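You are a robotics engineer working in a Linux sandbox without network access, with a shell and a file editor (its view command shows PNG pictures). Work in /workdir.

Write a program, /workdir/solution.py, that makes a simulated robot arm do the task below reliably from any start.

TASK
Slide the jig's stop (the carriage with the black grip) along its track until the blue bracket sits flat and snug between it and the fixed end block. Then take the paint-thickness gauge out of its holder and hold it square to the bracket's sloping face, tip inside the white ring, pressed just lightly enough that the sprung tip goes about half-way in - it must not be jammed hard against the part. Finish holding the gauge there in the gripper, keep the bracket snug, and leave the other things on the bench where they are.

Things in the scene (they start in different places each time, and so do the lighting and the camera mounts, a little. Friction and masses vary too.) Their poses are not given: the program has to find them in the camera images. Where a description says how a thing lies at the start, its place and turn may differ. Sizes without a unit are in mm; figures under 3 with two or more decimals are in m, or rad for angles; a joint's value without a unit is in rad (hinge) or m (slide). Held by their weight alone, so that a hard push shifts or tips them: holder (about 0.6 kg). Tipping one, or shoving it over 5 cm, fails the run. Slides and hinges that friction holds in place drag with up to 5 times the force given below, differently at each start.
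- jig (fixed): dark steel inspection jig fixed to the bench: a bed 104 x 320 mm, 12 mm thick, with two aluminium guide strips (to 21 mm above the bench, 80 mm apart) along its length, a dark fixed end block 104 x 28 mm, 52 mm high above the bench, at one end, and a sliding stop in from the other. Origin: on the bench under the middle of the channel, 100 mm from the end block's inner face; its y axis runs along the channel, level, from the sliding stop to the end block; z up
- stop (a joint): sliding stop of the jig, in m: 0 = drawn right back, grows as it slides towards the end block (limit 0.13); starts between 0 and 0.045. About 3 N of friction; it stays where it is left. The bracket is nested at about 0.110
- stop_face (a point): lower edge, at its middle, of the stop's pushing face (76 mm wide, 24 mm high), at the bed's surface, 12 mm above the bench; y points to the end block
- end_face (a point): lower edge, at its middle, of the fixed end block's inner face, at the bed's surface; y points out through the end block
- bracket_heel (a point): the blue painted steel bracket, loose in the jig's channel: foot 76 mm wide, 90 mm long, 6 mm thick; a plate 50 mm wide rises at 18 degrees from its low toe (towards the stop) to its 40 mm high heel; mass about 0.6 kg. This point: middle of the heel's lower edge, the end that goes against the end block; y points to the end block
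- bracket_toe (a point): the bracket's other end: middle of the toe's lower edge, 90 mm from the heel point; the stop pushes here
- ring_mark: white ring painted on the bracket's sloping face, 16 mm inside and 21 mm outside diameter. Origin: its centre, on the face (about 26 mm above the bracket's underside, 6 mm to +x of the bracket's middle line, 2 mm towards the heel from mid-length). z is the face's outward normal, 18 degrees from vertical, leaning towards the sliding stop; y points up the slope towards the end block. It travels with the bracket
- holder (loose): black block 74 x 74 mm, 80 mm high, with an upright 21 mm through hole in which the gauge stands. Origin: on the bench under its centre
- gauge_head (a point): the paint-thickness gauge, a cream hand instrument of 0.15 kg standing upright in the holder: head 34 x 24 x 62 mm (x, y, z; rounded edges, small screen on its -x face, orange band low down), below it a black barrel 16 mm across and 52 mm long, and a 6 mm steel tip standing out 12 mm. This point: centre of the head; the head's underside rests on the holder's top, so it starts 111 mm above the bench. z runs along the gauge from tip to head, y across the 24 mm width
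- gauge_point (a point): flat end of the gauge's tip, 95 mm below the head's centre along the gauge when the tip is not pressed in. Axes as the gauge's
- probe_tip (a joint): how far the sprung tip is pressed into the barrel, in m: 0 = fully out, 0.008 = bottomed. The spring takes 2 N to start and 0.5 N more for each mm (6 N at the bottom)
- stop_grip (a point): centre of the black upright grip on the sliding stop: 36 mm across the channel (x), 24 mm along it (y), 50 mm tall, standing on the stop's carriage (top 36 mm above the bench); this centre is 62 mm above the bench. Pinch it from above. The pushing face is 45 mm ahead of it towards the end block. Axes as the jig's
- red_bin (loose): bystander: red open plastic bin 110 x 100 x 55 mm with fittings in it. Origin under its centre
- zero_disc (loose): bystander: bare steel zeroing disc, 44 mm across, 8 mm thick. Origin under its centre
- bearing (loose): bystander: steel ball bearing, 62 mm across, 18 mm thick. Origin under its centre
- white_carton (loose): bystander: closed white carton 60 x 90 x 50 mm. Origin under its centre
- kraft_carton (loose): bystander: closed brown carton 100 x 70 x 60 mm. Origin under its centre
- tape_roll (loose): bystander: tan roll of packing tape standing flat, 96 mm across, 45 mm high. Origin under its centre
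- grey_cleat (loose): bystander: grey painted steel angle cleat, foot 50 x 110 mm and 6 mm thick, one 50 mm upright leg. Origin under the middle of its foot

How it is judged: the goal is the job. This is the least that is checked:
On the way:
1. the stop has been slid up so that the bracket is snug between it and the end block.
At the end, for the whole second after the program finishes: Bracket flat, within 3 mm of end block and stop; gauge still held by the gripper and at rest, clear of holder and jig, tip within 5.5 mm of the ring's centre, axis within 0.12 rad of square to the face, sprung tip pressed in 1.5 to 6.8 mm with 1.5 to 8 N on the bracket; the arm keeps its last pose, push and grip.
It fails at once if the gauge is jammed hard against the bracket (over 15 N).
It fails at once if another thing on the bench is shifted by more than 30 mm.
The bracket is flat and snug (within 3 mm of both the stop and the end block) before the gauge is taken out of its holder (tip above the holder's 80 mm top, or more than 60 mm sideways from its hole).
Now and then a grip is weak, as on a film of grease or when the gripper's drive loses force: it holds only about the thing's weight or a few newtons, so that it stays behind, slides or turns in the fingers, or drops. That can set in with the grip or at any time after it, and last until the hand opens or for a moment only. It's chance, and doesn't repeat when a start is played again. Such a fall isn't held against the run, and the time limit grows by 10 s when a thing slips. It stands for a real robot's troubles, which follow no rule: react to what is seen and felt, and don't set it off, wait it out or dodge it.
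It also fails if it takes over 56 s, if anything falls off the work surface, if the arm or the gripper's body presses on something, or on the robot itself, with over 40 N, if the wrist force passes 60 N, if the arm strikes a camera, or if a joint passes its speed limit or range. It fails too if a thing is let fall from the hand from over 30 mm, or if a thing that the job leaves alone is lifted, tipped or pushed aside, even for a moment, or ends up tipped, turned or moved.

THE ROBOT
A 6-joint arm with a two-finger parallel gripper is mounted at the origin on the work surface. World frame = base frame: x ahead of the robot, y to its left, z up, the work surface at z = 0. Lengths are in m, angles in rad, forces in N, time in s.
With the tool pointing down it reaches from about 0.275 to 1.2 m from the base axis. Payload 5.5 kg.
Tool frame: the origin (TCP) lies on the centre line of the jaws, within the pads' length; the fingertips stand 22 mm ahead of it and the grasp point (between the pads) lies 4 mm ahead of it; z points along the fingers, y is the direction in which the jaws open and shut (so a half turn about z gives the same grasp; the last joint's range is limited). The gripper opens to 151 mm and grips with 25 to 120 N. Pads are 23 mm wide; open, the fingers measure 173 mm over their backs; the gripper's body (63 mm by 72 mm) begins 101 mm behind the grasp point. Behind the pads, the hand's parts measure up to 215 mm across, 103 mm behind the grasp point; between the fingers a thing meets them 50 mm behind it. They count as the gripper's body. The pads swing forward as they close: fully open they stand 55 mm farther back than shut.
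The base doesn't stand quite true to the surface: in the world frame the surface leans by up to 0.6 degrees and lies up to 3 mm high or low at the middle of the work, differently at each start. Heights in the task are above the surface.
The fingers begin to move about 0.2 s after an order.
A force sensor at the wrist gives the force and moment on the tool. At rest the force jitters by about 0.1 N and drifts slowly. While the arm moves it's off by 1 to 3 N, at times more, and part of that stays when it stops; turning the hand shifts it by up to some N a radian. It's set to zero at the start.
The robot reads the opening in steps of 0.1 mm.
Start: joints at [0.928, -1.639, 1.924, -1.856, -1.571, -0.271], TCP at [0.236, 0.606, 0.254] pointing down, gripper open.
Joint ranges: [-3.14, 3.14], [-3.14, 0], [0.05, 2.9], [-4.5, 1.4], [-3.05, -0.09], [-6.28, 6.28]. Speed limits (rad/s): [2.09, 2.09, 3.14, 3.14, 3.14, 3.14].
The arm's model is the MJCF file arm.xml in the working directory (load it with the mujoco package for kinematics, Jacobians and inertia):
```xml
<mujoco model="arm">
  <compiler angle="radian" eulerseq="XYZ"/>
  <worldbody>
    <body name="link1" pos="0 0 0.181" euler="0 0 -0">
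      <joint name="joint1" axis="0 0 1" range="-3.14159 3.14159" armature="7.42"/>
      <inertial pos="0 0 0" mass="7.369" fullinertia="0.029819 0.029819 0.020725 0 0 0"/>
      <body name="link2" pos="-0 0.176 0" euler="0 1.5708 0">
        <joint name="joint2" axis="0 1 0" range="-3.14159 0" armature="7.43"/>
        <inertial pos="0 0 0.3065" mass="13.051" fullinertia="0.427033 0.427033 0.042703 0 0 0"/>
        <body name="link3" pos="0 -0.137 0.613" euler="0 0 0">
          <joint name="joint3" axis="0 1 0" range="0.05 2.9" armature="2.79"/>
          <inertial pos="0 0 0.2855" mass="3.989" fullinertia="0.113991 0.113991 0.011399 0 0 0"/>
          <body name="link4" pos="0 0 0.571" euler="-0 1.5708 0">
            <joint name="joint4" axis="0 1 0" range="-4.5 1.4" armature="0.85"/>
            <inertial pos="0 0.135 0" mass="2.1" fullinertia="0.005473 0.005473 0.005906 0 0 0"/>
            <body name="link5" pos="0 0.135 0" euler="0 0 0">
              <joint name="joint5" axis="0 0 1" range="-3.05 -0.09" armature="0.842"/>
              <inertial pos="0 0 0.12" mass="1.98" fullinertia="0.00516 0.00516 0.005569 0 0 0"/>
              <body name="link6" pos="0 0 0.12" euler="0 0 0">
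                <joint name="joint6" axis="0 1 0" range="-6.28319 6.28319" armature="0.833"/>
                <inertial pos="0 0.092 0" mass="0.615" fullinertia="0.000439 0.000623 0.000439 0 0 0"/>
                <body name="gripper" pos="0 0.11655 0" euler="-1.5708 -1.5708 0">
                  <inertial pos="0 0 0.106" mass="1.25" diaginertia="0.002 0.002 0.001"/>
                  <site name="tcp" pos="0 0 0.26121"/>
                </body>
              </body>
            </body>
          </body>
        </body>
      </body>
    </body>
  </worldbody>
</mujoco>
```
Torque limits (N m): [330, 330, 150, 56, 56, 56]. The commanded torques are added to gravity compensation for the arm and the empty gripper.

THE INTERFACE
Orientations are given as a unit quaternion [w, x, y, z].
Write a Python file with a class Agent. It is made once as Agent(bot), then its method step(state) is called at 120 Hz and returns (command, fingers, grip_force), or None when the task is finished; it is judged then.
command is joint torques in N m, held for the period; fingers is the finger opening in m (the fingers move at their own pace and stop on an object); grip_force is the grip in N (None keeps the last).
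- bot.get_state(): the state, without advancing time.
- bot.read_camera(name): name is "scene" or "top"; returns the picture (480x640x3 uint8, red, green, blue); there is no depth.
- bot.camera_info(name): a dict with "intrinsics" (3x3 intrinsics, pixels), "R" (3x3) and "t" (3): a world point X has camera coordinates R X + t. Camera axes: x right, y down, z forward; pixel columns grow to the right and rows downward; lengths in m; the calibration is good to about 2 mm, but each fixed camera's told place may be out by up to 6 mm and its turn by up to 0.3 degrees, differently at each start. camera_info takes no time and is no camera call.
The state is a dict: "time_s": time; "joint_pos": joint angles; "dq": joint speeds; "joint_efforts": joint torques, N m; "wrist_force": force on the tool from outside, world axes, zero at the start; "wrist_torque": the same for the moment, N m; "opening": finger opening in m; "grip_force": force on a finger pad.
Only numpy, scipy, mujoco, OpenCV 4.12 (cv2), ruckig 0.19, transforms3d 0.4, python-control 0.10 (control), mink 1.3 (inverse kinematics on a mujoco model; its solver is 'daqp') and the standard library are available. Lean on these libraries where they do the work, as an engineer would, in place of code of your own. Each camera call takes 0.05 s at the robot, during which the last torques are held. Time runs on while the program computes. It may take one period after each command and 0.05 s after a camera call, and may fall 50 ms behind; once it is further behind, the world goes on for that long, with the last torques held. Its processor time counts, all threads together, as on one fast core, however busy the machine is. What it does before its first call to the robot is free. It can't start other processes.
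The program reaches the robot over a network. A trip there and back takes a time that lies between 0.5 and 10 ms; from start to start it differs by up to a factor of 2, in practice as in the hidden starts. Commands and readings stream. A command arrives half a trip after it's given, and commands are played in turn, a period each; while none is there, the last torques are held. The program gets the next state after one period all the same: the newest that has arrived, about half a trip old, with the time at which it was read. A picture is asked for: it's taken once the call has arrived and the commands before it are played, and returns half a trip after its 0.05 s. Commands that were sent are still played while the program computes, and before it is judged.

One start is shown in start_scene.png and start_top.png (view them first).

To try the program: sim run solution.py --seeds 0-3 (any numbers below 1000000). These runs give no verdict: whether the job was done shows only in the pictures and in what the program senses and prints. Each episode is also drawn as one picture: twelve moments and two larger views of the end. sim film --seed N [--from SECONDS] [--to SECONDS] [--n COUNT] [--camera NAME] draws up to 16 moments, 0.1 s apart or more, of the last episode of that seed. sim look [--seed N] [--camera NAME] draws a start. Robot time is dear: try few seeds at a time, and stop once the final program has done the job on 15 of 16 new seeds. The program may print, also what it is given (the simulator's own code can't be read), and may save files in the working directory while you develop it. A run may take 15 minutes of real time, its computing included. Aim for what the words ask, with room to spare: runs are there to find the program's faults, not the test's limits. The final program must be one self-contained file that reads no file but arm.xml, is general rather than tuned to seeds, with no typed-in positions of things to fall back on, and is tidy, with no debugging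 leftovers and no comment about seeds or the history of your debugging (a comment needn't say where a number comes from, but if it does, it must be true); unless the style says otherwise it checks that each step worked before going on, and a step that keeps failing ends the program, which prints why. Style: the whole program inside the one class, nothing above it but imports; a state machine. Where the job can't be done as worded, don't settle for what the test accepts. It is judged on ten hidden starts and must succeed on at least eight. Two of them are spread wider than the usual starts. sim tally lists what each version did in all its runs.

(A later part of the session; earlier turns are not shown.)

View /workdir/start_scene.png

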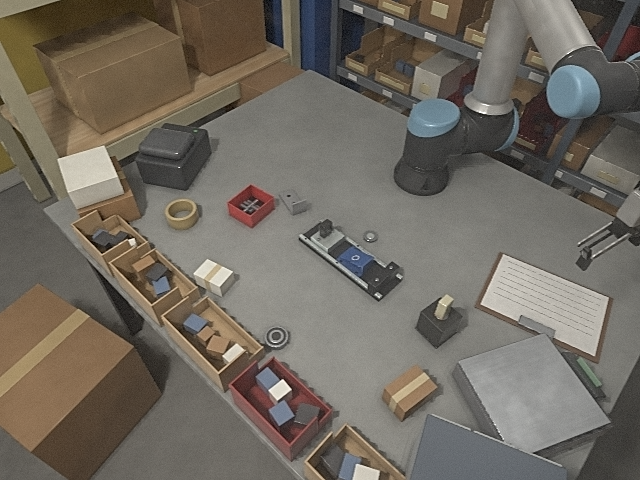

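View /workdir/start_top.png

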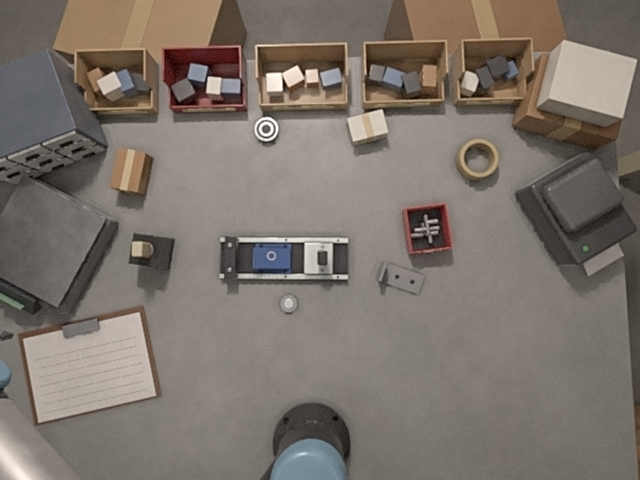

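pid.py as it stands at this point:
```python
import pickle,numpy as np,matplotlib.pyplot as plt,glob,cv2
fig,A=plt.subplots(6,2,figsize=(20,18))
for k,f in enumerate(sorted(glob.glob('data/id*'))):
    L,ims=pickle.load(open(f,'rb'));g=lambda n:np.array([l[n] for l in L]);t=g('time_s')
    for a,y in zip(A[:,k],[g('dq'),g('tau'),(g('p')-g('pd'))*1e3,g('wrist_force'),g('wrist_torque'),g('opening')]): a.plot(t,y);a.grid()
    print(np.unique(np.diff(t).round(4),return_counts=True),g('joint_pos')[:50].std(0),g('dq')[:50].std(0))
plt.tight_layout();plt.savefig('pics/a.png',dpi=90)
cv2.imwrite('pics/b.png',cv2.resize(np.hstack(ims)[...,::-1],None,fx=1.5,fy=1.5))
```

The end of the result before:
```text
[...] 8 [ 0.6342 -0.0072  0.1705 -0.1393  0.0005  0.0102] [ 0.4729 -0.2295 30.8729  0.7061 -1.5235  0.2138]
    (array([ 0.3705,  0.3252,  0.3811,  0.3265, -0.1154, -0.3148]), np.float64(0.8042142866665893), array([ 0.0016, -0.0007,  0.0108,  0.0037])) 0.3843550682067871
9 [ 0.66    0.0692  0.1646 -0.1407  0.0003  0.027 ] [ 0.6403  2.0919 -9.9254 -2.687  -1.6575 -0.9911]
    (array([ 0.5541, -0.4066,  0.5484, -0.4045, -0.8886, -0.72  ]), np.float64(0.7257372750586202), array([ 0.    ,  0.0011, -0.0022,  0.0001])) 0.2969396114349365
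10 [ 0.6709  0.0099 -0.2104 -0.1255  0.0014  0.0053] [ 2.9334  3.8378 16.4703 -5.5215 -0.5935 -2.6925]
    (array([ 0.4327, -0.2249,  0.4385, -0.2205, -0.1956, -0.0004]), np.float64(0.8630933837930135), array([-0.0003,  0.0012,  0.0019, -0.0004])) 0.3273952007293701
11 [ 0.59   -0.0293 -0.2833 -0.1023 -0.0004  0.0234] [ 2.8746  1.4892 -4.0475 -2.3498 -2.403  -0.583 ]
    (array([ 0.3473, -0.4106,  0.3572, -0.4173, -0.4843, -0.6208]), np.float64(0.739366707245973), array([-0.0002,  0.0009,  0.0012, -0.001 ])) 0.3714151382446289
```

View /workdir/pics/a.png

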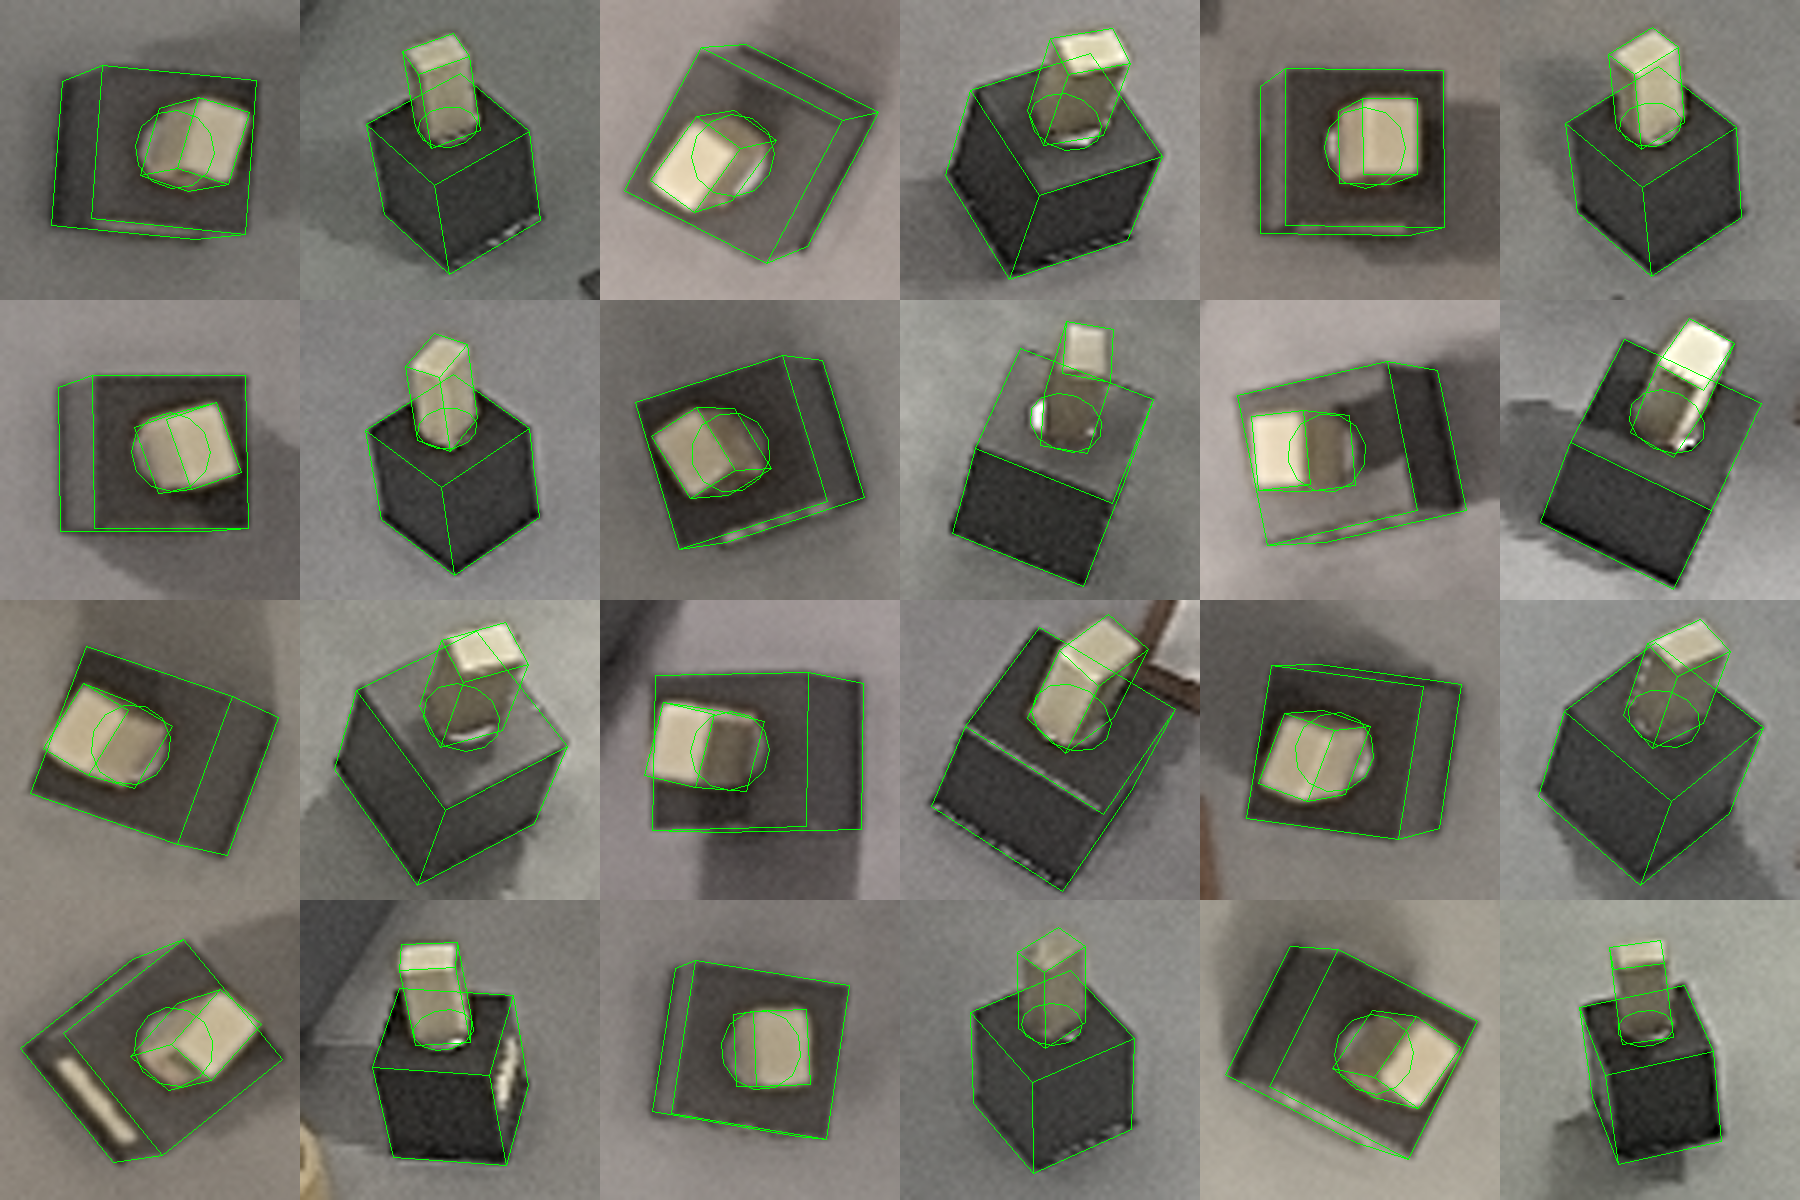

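```bash
cd /workdir; cat > p_head.py <<'E'
import itertools
from collections import Counter, deque

import cv2
import mujoco
import numpy as np
import ruckig
from scipy import signal
from scipy.optimize import least_squares
from scipy.spatial.transform import Rotation


class Agent:
    """Nests the bracket with the jig's stop, then holds the thickness gauge on its ring.

    A state machine: each state is a generator method that yields once per control period and
    returns the name of the next state. The cameras find things to about a centimetre; touching
    the stop's grip ties their pictures to the arm to about a millimetre.
    """

    class Failure(Exception):
        """The job can't go on."""

    # The robot
    DT = 1 / 120
    SPEED_LIMIT = np.array([2.09, 2.09, 3.14, 3.14, 3.14, 3.14])
    TORQUE_LIMIT = np.array([330, 330, 150, 56, 56, 56])
    JOINT_DAMPING = np.array([5.0, 4.85, 1.95, 0.6, 0.6, 0.555])
    STIFFNESS, DAMPING = 300.0, 28.0  # per unit of inertia
    LOAD_GAIN = 8000.0  # N / (m s)
    FINGERTIP = 0.022
    GRASP_POINT = 0.004
    OPEN = 0.075
    UP = np.array([0.0, 0.0, 1.0])
    DOWN = np.diag([1.0, -1.0, -1.0])  # the hand's axes in those of a thing gripped from above
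    TRAVEL_HEIGHT = 0.2

    # The jig and the bracket
    SLOPE = np.radians(18)
    RING_HEIGHT = 0.038
    RING_ASIDE = 0.006
    RING_AHEAD = 0.092  # from the stop's grip, with the bracket against the stop
    GRIP_TOP = 0.0865
    GRIP_PINCH = 0.074
    GRIP_NESTED = -0.035  # along the jig
    SEAT_FORCE = 30.0

    # The gauge
    HEAD_HEIGHT = 0.111
    HEAD_SIZE = (0.034, 0.024, 0.062)
    HEAD_TO_TIP = 0.095
    HOLDER_TOP = 0.08
    SPRING_PRELOAD, SPRING_RATE = 2.0, 500.0
    PRESS_DEPTH = 0.004

    MAX_VISITS = 4

    def __init__(self, bot):
        cv2.setNumThreads(1)
        self.model = mujoco.MjModel.from_xml_path("arm.xml")
        self.model.opt.gravity[:] = 0
        self.model.dof_damping[:] = self.JOINT_DAMPING
        self.data = mujoco.MjData(self.model)
        self.notch = signal.iirnotch(30, 1.0, fs=1 / self.DT)  # the drives ring at about 30 Hz
        self.notch_memory = np.zeros((2, 6))

        self.bot = bot
        self.cameras, self.images, self.shift = {}, {}, {}
        for cam in ("top", "scene"):
            info = bot.camera_info(cam)
            rot = np.array(info["R"])
            self.cameras[cam] = {"eye": -rot.T @ info["t"], "KR": info["intrinsics"] @ rot}

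        self.forces = deque(maxlen=60)
        self.sense(bot.get_state())
        self.ref_pos, self.ref_rot = self.pos, self.rot
        self.ref_vel, self.ref_acc = np.zeros(6), np.zeros(6)
        self.load = np.zeros(3)  # steady force that the tool exerts
        self.load_axes = np.zeros((3, 3))  # projection on the directions in which it adapts
        self.coasting = False
        self.fingers, self.squeeze = self.OPEN, 40.0
        self.machine = self.run()

    def step(self, state):
        self.sense(state)
        try:
            next(self.machine)
        except StopIteration:
            return None
        return self.torques(), self.fingers, self.squeeze

    def run(self):
        name, visits = "survey", Counter()
        try:
            while name != "done":
                visits[name] += 1
                if visits[name] > self.MAX_VISITS:
                    raise self.Failure("the step keeps failing")
                name = yield from getattr(self, "state_" + name)()
        except self.Failure as reason:
            self.say(f"giving up in {name}: {reason}")

    def say(self, text):
        print(f"[{self.state['time_s']:5.1f} s] {text}")

E
cat > p_states.py <<'E'
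    # ------------------------------------------------------------------ states

    def state_survey(self):
        """Finds the jig, its stop and the gauge while the arm is out of the way."""
        yield from self.look()
        ring, contrast = self.spot_ring("top")
        self.jig = self.fit_jig(self.spot_jig("top", ring)) if contrast > 15 else None
        self.gauge_seen = self.find_standing_gauge()
        if self.jig is None or self.gauge_seen is None:
            self.say("can't find the " + ("jig" if self.jig is None else "gauge"))
            return "survey"
        self.jig_rot = self.turn("z", self.jig[2])
        self.grip_base = self.seen_grip_base()
        return "touch_stop"

    def state_touch_stop(self):
        """Touches the top of the stop's grip with shut fingers, for the jig's true height."""
        self.fingers = 0.0
        contact = self.grip_base + (self.GRIP_TOP + self.FINGERTIP) * self.UP
        yield from self.travel(contact, self.grasp_rot(self.jig[2] + np.pi / 2))
        yield from self.feel(contact + 0.009 * self.UP, 0.2, 15)
        if not (yield from self.feel(contact - 0.01 * self.UP, 0.015, 3)):
            raise self.Failure("the stop's grip isn't where it was seen")
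        self.grip_base[2] = self.pos[2] - self.FINGERTIP - self.GRIP_TOP
        self.fingers = self.OPEN
        yield from self.move(self.pos + 0.005 * self.UP)
        return "centre_stop"

    def state_centre_stop(self):
        """Pinches the grip across the channel, for the channel's true middle line."""
        yield from self.release()
        if (yield from self.feel(self.grip_base + self.GRIP_PINCH * self.UP, 0.1, 12)):
            raise self.Failure("the fingers met something beside the stop's grip")
        width = yield from self.pinch(0.036, 40, 0.012)
        if abs(width - 0.036) > 0.003:
            self.say(f"the stop's grip feels {width * 1e3:.1f} mm wide")
            return "centre_stop"
        self.grip_base += self.along(self.jig_rot[:, 0], self.pos - self.grip_base)
        return "push_stop"

    def state_push_stop(self):
        """Grips the stop from front and back and slides it until the bracket is seated."""
        ahead = self.jig_rot[:, 1]
        yield from self.release()
        yield from self.move(self.grip_base + self.GRIP_PINCH * self.UP, self.grasp_rot(self.jig[2]))
        width = yield from self.pinch(0.024, 80, 0.008)
        if abs(width - 0.024) > 0.003:
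            self.say(f"the stop's grip feels {width * 1e3:.1f} mm thick")
            return "push_stop"

        zero, start = self.force(12), self.ref_pos
        stroke = self.GRIP_NESTED - self.jig[3]
        resisted = lambda: (zero - self.force(4)) @ ahead > self.SEAT_FORCE
        gave_way = lambda: self.state["opening"] > width + 0.004
        guard = lambda: resisted() or gave_way() or np.linalg.norm(self.force(4) - zero) > 42
        self.load_axes = np.outer(ahead, ahead)
        if stroke > 0.02:
            yield from self.move(start + (stroke - 0.008) * ahead, speed=0.06, guard=guard)
        stopped = yield from self.move(start + (stroke + 0.035) * ahead, speed=0.015, guard=guard)
        slipped = gave_way()
        yield from self.relax(ahead)
        self.grip_base += self.along(ahead, self.pos - self.grip_base)
        self.seated = stopped and not slipped
        yield from self.release()
        return "check_nest"

    def state_check_nest(self):
        """Sees that the bracket is snug, places the ring and ties both cameras to the arm."""
        head, yaw = self.gauge_seen
        yield from self.travel(self.viewpoint(head), self.grasp_rot(yaw + np.pi / 2))
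        yield from self.look()
        pushed = self.jig_rot[:, 1] @ (self.grip_base - self.seen_grip_base()) + self.jig[3]
        grip_y = self.GRIP_NESTED if pushed > self.GRIP_NESTED - 0.015 else pushed
        jig = self.fit_jig(np.r_[self.jig[:3], grip_y, 0, max(grip_y + 0.09, self.jig[5])])
        rings = {cam: self.find_ring(cam, self.jig[2]) for cam in self.cameras}
        if jig is None or any(ring is None for ring in rings.values()):
            self.say("can't see the bracket in the jig")
            return "check_nest"
        self.jig = jig
        offset = self.jig_rot.T @ (rings["top"] - self.seen_grip_base())
        self.dbg3 = offset
        gap = self.GRIP_NESTED - jig[3]
        if not self.seated or gap > 0.003:
            self.say(f"the bracket isn't seated yet; the stop looks {gap * 1e3:.1f} mm short")
            yield from self.travel(self.grip_base, self.grasp_rot(self.jig[2]))
            return "push_stop"
        aside = np.clip(offset[0], self.RING_ASIDE - 0.002, self.RING_ASIDE + 0.002)
        self.ring = self.grip_base + self.jig_rot @ (aside, self.RING_AHEAD, self.RING_HEIGHT)
        self.face_rot = self.jig_rot @ self.turn("x", self.SLOPE)
        self.shift = {cam: self.ring - seen for cam, seen in rings.items()}
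        self.home, self.home_yaw = head + self.shift["top"], yaw
        return "grasp_gauge"

    def state_grasp_gauge(self):
        """Centres the hand on the head's long side, then grips its flat faces."""
        yield from self.release()
        yield from self.travel(self.home, self.grasp_rot(self.home_yaw + np.pi / 2))
        if (yield from self.feel(self.home + self.GRASP_POINT * self.UP, 0.12, 8)):
            raise self.Failure("the fingers met something beside the gauge")
        width = yield from self.pinch(0.034, 25, 0.005)
        yield from self.release()
        yield from self.move(self.ref_pos, self.grasp_rot(self.home_yaw))
        width = yield from self.pinch(0.024, 60, 0.005)
        self.home[:2] = self.pos[:2]
        self.held_at, self.held_rot = np.array([0, 0, self.GRASP_POINT]), self.DOWN
        return "lift_gauge"

    def state_lift_gauge(self):
        self.load_axes = np.outer(self.UP, self.UP)
        yield from self.feel(self.ref_pos + 0.11 * self.UP, 0.12, 10)
        yield from self.wait(0.2)
        yield from self.look()
        return "aim"

    def state_aim(self):
        normal = self.face_rot[:, 2]
        rot = self.nearest_rot(self.face_rot @ self.held_rot.T)
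        yield from self.move(self.hand_for(self.ring + 0.09 * normal, rot), rot)
        yield from self.look()
        yield from self.feel(self.hand_for(self.ring + 0.009 * normal, rot), 0.08, 5)
        yield from self.look()
        return "press"

    def state_press(self):
        normal = self.face_rot[:, 2]
        self.load_axes = np.outer(normal, normal)
        yield from self.wait(0.4)
        zero = self.force(30)
        pressure = lambda count: (self.force(count) - zero) @ normal
        heights = deque(maxlen=5)

        def touching():
            heights.append(self.pos @ normal)
            return pressure(8) > 0.6 * self.SPRING_PRELOAD

        yield from self.move(self.ref_pos - 0.02 * normal, speed=0.006, guard=touching)
        self.say(f"contact {((self.tip() - self.ring) @ normal) * 1e3:.1f}")
        yield from self.move(self.ref_pos + (heights[0] - self.PRESS_DEPTH - self.ref_pos @ normal) * normal, speed=0.006)
        yield from self.wait(0.8)
        self.say(f"force {pressure(30):.2f}")
        yield from self.look()
        yield from self.wait(0.5)
        return "done"

E
cat > p_motion.py <<'E'
    # ------------------------------------------------------------------ poses

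    @staticmethod
    def along(axis, vector):
        return axis * (axis @ vector)

    def seen_grip_base(self):
        """The point of the bench under the stop's grip, as the top camera places it."""
        return np.r_[self.jig[:2], 0] + self.turn("z", self.jig[2])[:, 1] * self.jig[3]

    def viewpoint(self, near):
        """A place close to the given one from which the arm hides the jig from neither camera."""
        aside = near[1] - self.jig[1]
        return np.array([near[0], self.jig[1] + np.sign(aside) * max(abs(aside), 0.33), near[2]])

    def nearest_rot(self, rot):
        """Of the two hand orientations that give the same grasp, the one that suits the wrist."""
        def cost(option):
            twist = Rotation.from_matrix(self.ref_rot.T @ option).as_rotvec()[2]
            return abs(twist) + 0.3 * abs(self.state["joint_pos"][5] + twist)
        return min((rot, rot @ self.turn("z", np.pi)), key=cost)

    def grasp_rot(self, yaw):
        """The hand pointing down, its jaws along the y axis of a thing with this yaw."""
        return self.nearest_rot(self.turn("z", yaw) @ self.DOWN)

    def tip_in_hand(self):
        return self.held_at - self.HEAD_TO_TIP * self.held_rot[:, 2]

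    def tip(self):
        return self.pos + self.rot @ self.tip_in_hand()

    def hand_for(self, tip, rot):
        return tip - rot @ self.tip_in_hand()

    # ------------------------------------------------------------------ actions

    def wait(self, seconds):
        for _ in range(round(seconds / self.DT)):
            yield

    def look(self):
        """Takes both pictures. Torques are held meanwhile, so they carry only the steady load."""
        yield from self.wait(0.15)
        self.coasting = True
        yield
        self.coasting = False
        self.images = {cam: np.float32(self.bot.read_camera(cam)) for cam in self.cameras}

    def move(self, pos, rot=None, speed=0.55, guard=None, accel=1.5):
        """Moves the tool in a straight line. Stops early, and returns True, if the guard trips."""
        start, start_rot = self.ref_pos, self.ref_rot
        spin = np.zeros(3) if rot is None else Rotation.from_matrix(rot @ start_rot.T).as_rotvec()
        length = max(np.linalg.norm(pos - start), 0.17 * np.linalg.norm(spin), 1e-6)
        twist = np.r_[pos - start, spin] / length
        planner, plan, now = ruckig.Ruckig(1, self.DT), ruckig.InputParameter(1), ruckig.OutputParameter(1)
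        plan.target_position, plan.max_acceleration, plan.max_jerk = [length], [accel], [8 * accel]
        tripped, result = False, ruckig.Result.Working
        while result == ruckig.Result.Working:
            rates = np.abs(np.linalg.solve(self.jacobian, twist)) / self.SPEED_LIMIT
            plan.max_velocity = [min(speed, 0.7 / max(rates.max(), 1e-6))]
            if guard and not tripped and guard():
                tripped = True
                plan.control_interface = ruckig.ControlInterface.Velocity
                plan.max_acceleration, plan.max_jerk = [2.5], [40]
            result = planner.update(plan, now)
            now.pass_to_input(plan)
            done = twist * now.new_position[0]
            self.ref_pos = start + done[:3]
            self.ref_rot = Rotation.from_rotvec(done[3:]).as_matrix() @ start_rot
            self.ref_vel, self.ref_acc = twist * now.new_velocity[0], twist * now.new_acceleration[0]
            yield
        self.ref_vel, self.ref_acc = np.zeros(6), np.zeros(6)
        return tripped

    def feel(self, pos, speed, limit):
        """Moves until the wrist force has changed by the limit; returns whether it did."""
        yield from self.wait(0.1)
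        zero = self.force(8)
        return (yield from self.move(pos, speed=speed, accel=min(0.8, 10 * speed),
                                     guard=lambda: np.linalg.norm(self.force(4) - zero) > limit))

    def travel(self, place, rot):
        """Takes the empty hand up, and over everything to above a place."""
        if self.ref_pos[2] < self.TRAVEL_HEIGHT:
            yield from self.move(np.r_[self.ref_pos[:2], self.TRAVEL_HEIGHT])
        yield from self.move(np.r_[place[:2], self.TRAVEL_HEIGHT], rot)

    def give_way(self, axis):
        """Lets the hand float along an axis for this period."""
        self.ref_pos = self.ref_pos + self.along(axis, self.pos - self.ref_pos)

    def pinch(self, width, squeeze, doubt):
        """Shuts the fingers slowly, the hand floating so that it centres itself on the thing.

        Doubt is how far off centre the thing may be. Returns the width that is felt."""
        self.squeeze = 25.0
        self.fingers = width + 2 * doubt
        while self.state["opening"] > self.fingers + 0.03:
            yield
        openings = deque(maxlen=18)
        for count in range(round(3 / self.DT)):
            self.fingers = max(self.fingers - 0.03 * self.DT, 0)
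            self.give_way(self.ref_rot[:, 1])
            openings.append(self.state["opening"])
            if count > 50 and np.ptp(openings) < 0.00025:
                break
            yield
        self.fingers, self.squeeze = 0.0, squeeze
        for _ in self.wait(0.3):
            self.give_way(self.ref_rot[:, 1])
            yield
        return self.state["opening"]

    def relax(self, axis):
        """Takes the push off the hand, which stays where the thing in it is."""
        self.load_axes = np.zeros((3, 3))
        for _ in self.wait(0.45):
            self.load = 0.88 * self.load
            self.ref_pos = self.ref_pos + 0.12 * self.along(axis, self.pos - self.ref_pos)
            yield

    def release(self):
        self.fingers = self.OPEN
        self.load, self.load_axes = np.zeros(3), np.zeros((3, 3))
        for _ in self.wait(2):
            if self.state["opening"] > self.OPEN - 0.015:
                return
            yield
        raise self.Failure("the fingers don't open")

    # ------------------------------------------------------------------ sensing and control

    def sense(self, state):
        self.state = state
        self.forces.append(np.array(state["wrist_force"]))
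        self.data.qpos[:], self.data.qvel[:] = state["joint_pos"], state["dq"]
        mujoco.mj_forward(self.model, self.data)
        tcp = self.data.site("tcp")
        self.pos, self.rot = tcp.xpos.copy(), tcp.xmat.reshape(3, 3).copy()
        self.jacobian, self.jacobian_rate = np.zeros((2, 6, 6))
        mujoco.mj_jacSite(self.model, self.data, self.jacobian[:3], self.jacobian[3:], tcp.id)
        mujoco.mj_jacDot(self.model, self.data, self.jacobian_rate[:3], self.jacobian_rate[3:],
                         self.pos, self.model.body("gripper").id)

    def force(self, count):
        """Mean of the last wrist force readings."""
        return np.mean(list(self.forces)[-count:], axis=0)

    def torques(self):
        """Inverse-dynamics control of the tool's pose, plus the steady load."""
        if self.coasting:
            return self.jacobian[:3].T @ self.load
        error = np.r_[self.ref_pos - self.pos, Rotation.from_matrix(self.ref_rot @ self.rot.T).as_rotvec()]
        self.load = np.clip(self.load + self.LOAD_GAIN * self.DT * self.load_axes @ error[:3], -35, 35)
        feedback = self.STIFFNESS * error + self.DAMPING * (self.ref_vel - self.jacobian @ self.data.qvel)
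        feedback, self.notch_memory = signal.lfilter(*self.notch, [feedback], axis=0, zi=self.notch_memory)
        self.data.qacc[:] = np.linalg.solve(
            self.jacobian, self.ref_acc + feedback[0] - self.jacobian_rate @ self.data.qvel)
        mujoco.mj_inverse(self.model, self.data)
        torques = self.data.qfrc_inverse + self.jacobian[:3].T @ self.load
        return np.clip(torques, -self.TORQUE_LIMIT, self.TORQUE_LIMIT)

E
cat > p_dev.py <<'E'


import pickle
np.set_printoptions(precision=1, suppress=True, linewidth=200)
Base = Agent
class Agent(Base):
    def __init__(s, bot):
        s.L=[];s.shots=[];s.marks=[];s.notes=[]
        for n in dir(Base):
            if n.startswith('state_'):
                def w(n=n):
                    s.marks.append((n[6:], round(s.state['time_s'],1)))
                    return (yield from getattr(Base,n)(s))
                setattr(s,n,w)
        super().__init__(bot)
    def snap(s):
        return {k:pickle.loads(pickle.dumps(getattr(s,k))) for k in 'pos rot ring shift jig held_at held_rot home face_rot cameras gauge_seen dbg3 grip_base state'.split() if hasattr(s,k)}
    def look(s,*a,**k):
        yield from super().look(*a,**k)
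        s.shots.append(dict(s.snap(),name=s.marks[-1][0],images={c:np.uint8(i) for c,i in s.images.items()}))
    def pinch(s,*a,**k):
        p=s.pos;w=yield from super().pinch(*a,**k)
        s.notes.append('w%.1f d%.1f g%.0f'%(w*1e3,(s.pos-p)@s.rot[:,1]*1e3,s.state['grip_force']));return w
    def step(s,st):
        try: r=super().step(st)
        except Exception:
            import traceback;print(traceback.format_exc());r=None
        s.L.append(np.r_[st['time_s'],s.pos,s.ref_pos,st['wrist_force'],s.load,st['opening'],st['grip_force'],st['joint_pos'],st['wrist_torque'],r[0] if r else np.zeros(6)])
        if r is None or len(s.L) in (6000,7000):
            n='data/r%d.pkl'%(abs(int(s.bot.camera_info('top')['t'][0]*1e7))%1000000)
            pickle.dump(dict(L=np.array(s.L),shots=s.shots,marks=s.marks,end=s.snap()),open(n,'wb'))
            print(n,' '.join('%s@%s'%m for m in s.marks));print(s.notes)
            if hasattr(s,'ring'):print('shift',{c:v*1e3 for c,v in s.shift.items()},'gripy %.1f'%(s.jig[3]*1e3),getattr(s,'dbg3',np.zeros(1))*1e3)
        return r
E
cat > build.sh <<'E'
cd /workdir; cat p_head.py p_states.py p_motion.py > solution.py; sed -n '/#BEGIN/,/#END/p' vis.py | grep -v '#BEGIN\|#END' >> solution.py; cat solution.py p_dev.py > dev.py; sed -i '/self\.dbg/d' solution.py
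E
cat > go.sh <<'E'
cd /workdir; bash build.sh; sim run ${2:-dev.py} --seeds $1 | tee last.txt
awk '/^seed [0-9]+:/{s=$2+0} /data\/r[0-9]+.pkl/{print "[ -f "$1" ] && mv "$1" data/run"s".pkl"}' last.txt | bash; true
E
cat > pl.py <<'E'
import pickle,sys,numpy as np,matplotlib.pyplot as plt
d=pickle.load(open(f'data/run{sys.argv[1]}.pkl','rb'));L=d['L']
if len(sys.argv)>2:L=L[(L[:,0]>float(sys.argv[2]))&(L[:,0]<float(sys.argv[3]))]
t=L[:,0];fig,A=plt.subplots(6,1,figsize=(20,14),sharex=True)
for a,y,n in zip(A,[L[:,1:4],(L[:,1:4]-L[:,4:7])*1e3,L[:,7:10],L[:,10:13],L[:,13]*1e3,L[:,14]],'pos err F load open grip'.split()):
    a.plot(t,y,lw=.8);a.grid();a.set_ylabel(n)
for n,x in d['marks']:
    if t[0]<=x<=t[-1]:A[0].text(x,.3,n,rotation=90)
plt.tight_layout();plt.savefig('pics/a.png',dpi=85)
E
bash go.sh 0; python pl.py 0
```

View /workdir/pics/a.png

```text
seed 0: stopped at 11.22 s: the force at the wrist passed 60 N (11.22 s, 0.45 s of it while the program computed)
  peaks (forces smoothed over 0.04 s; joint_speed as a share of its limit): {'wrist_N': 62.54, 'joint_speed': 0.7}
seed 0 drawn, picture: /workdir/pics/film_15_0.png
1 run
Traceback (most recent call last):
  File "/workdir/pl.py", line 2, in <module>
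    d=pickle.load(open(f'data/run{sys.argv[1]}.pkl','rb'));L=d['L']
                  ~~~~^^^^^^^^^^^^^^^^^^^^^^^^^^^^^^^^^^^
FileNotFoundError: [Errno 2] No such file or directory: 'data/run0.pkl'
```

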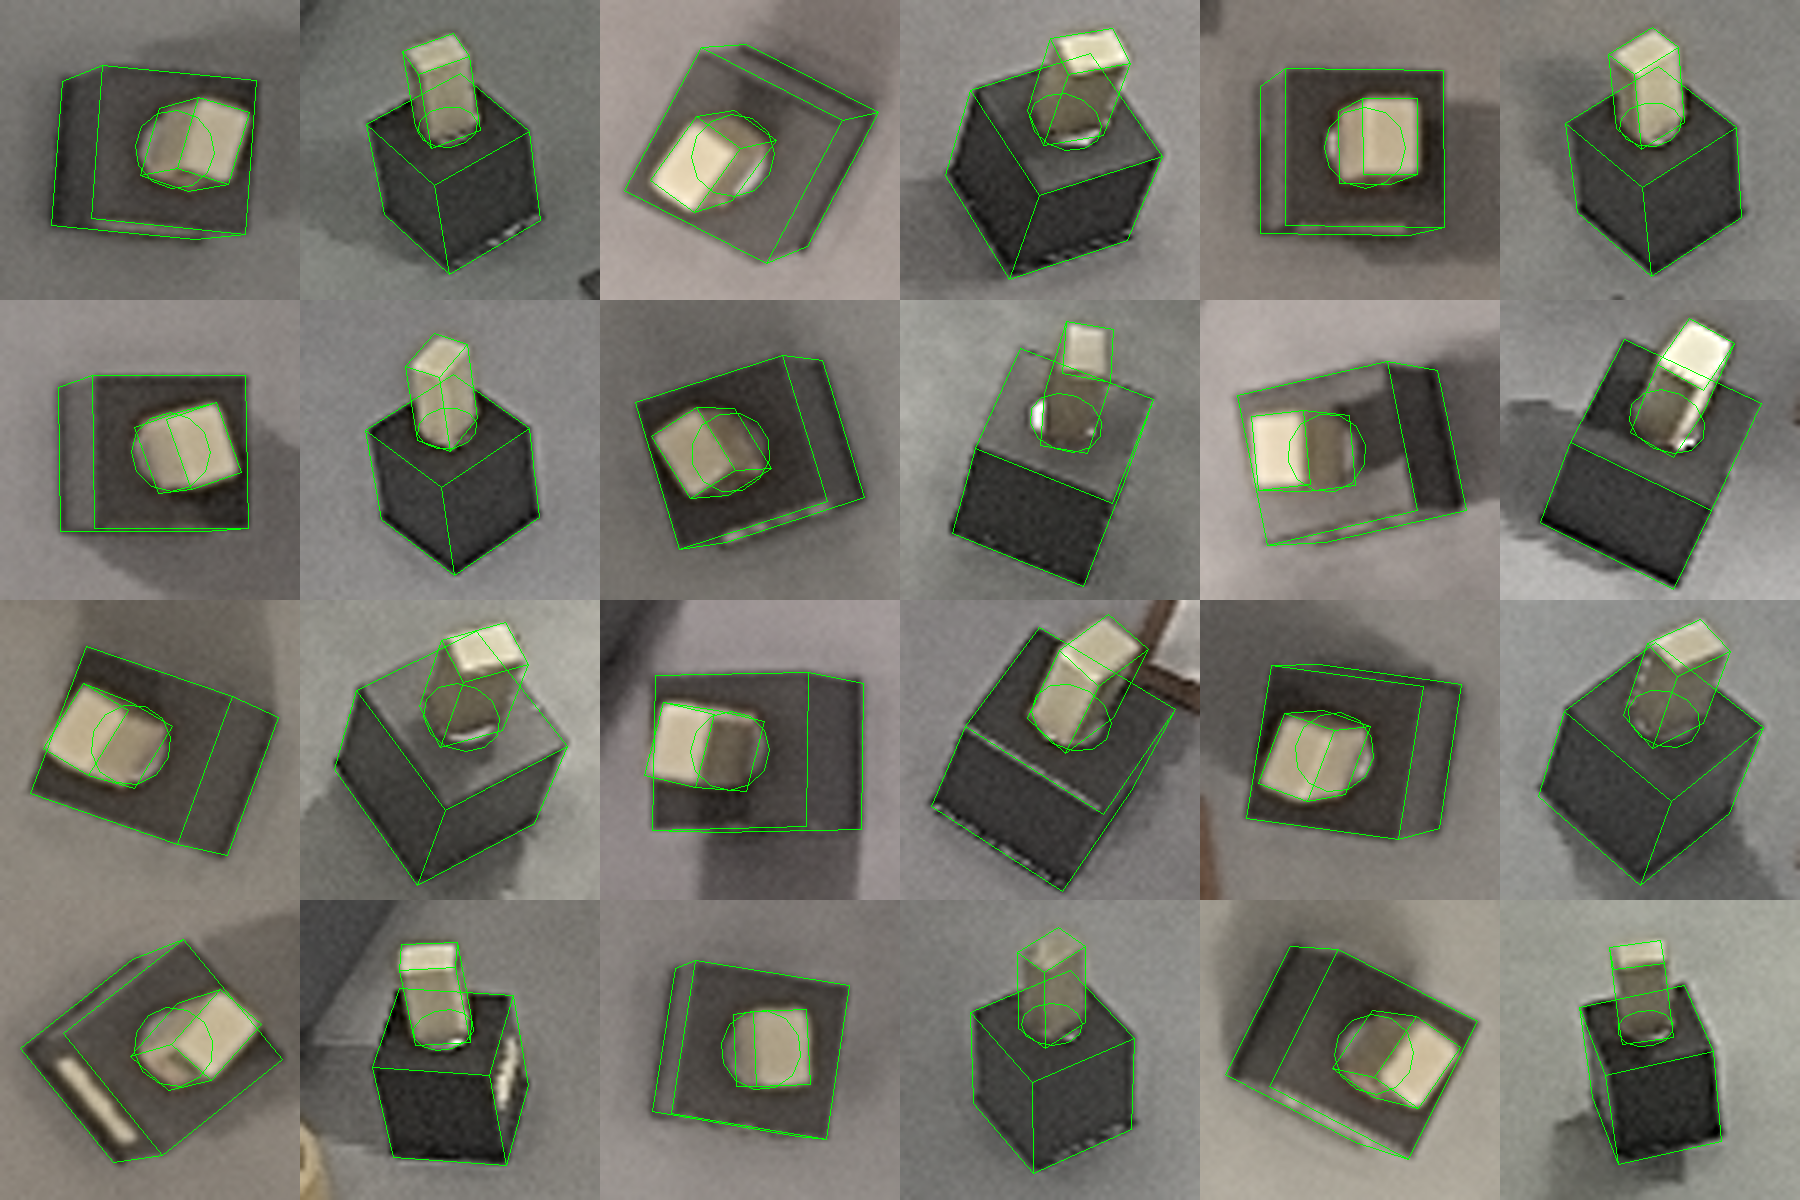

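View /workdir/pics/film_15_0.png

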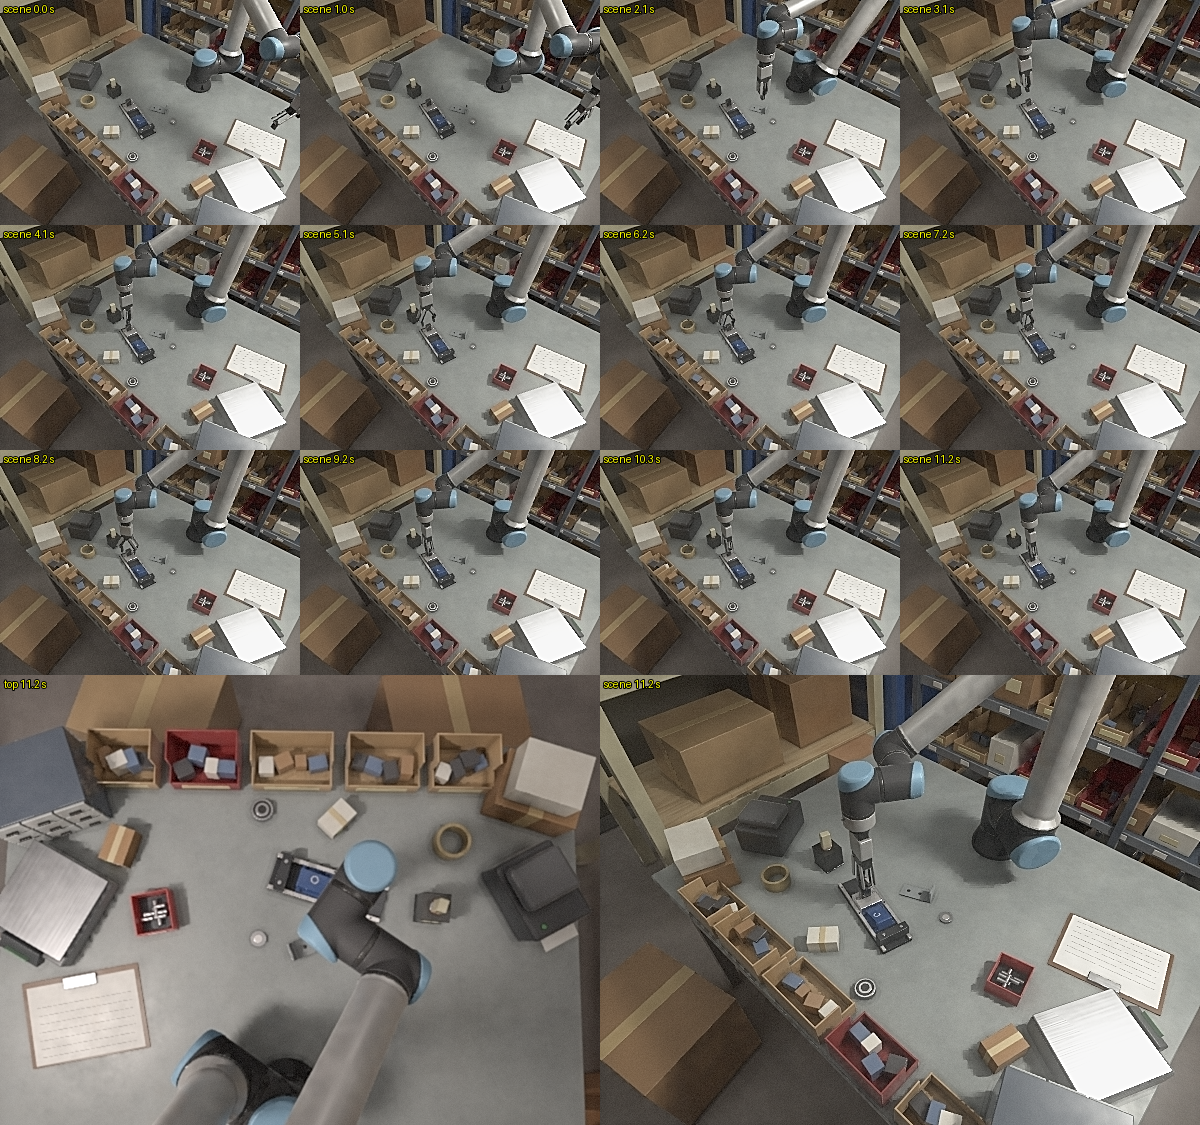

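```bash
cd /workdir; python - <<'E'
s=open('p_dev.py').read()
s=s.replace("        if r is None or len","        if np.linalg.norm(s.force(3))>50: print('DEV ABORT force');r=None\n        if r is None or len")
open('p_dev.py','w').write(s)
E
bash go.sh 0; python pl.py 0 3 40
```

View /workdir/pics/a.png

```text
seed 0: ran (12.27 s, 0.33 s of it while the program computed)
  peaks (forces smoothed over 0.04 s; joint_speed as a share of its limit): {'wrist_N': 46.23, 'joint_speed': 0.7}
  printed:
    DEV ABORT force
    data/r328366.pkl survey@0.0 touch_stop@0.2 centre_stop@4.6 push_stop@7.2
    ['w34.9 d0.1 g42', 'w21.4 d0.5 g83']
seed 0 drawn, picture: /workdir/pics/film_16_0.png
1 run
```

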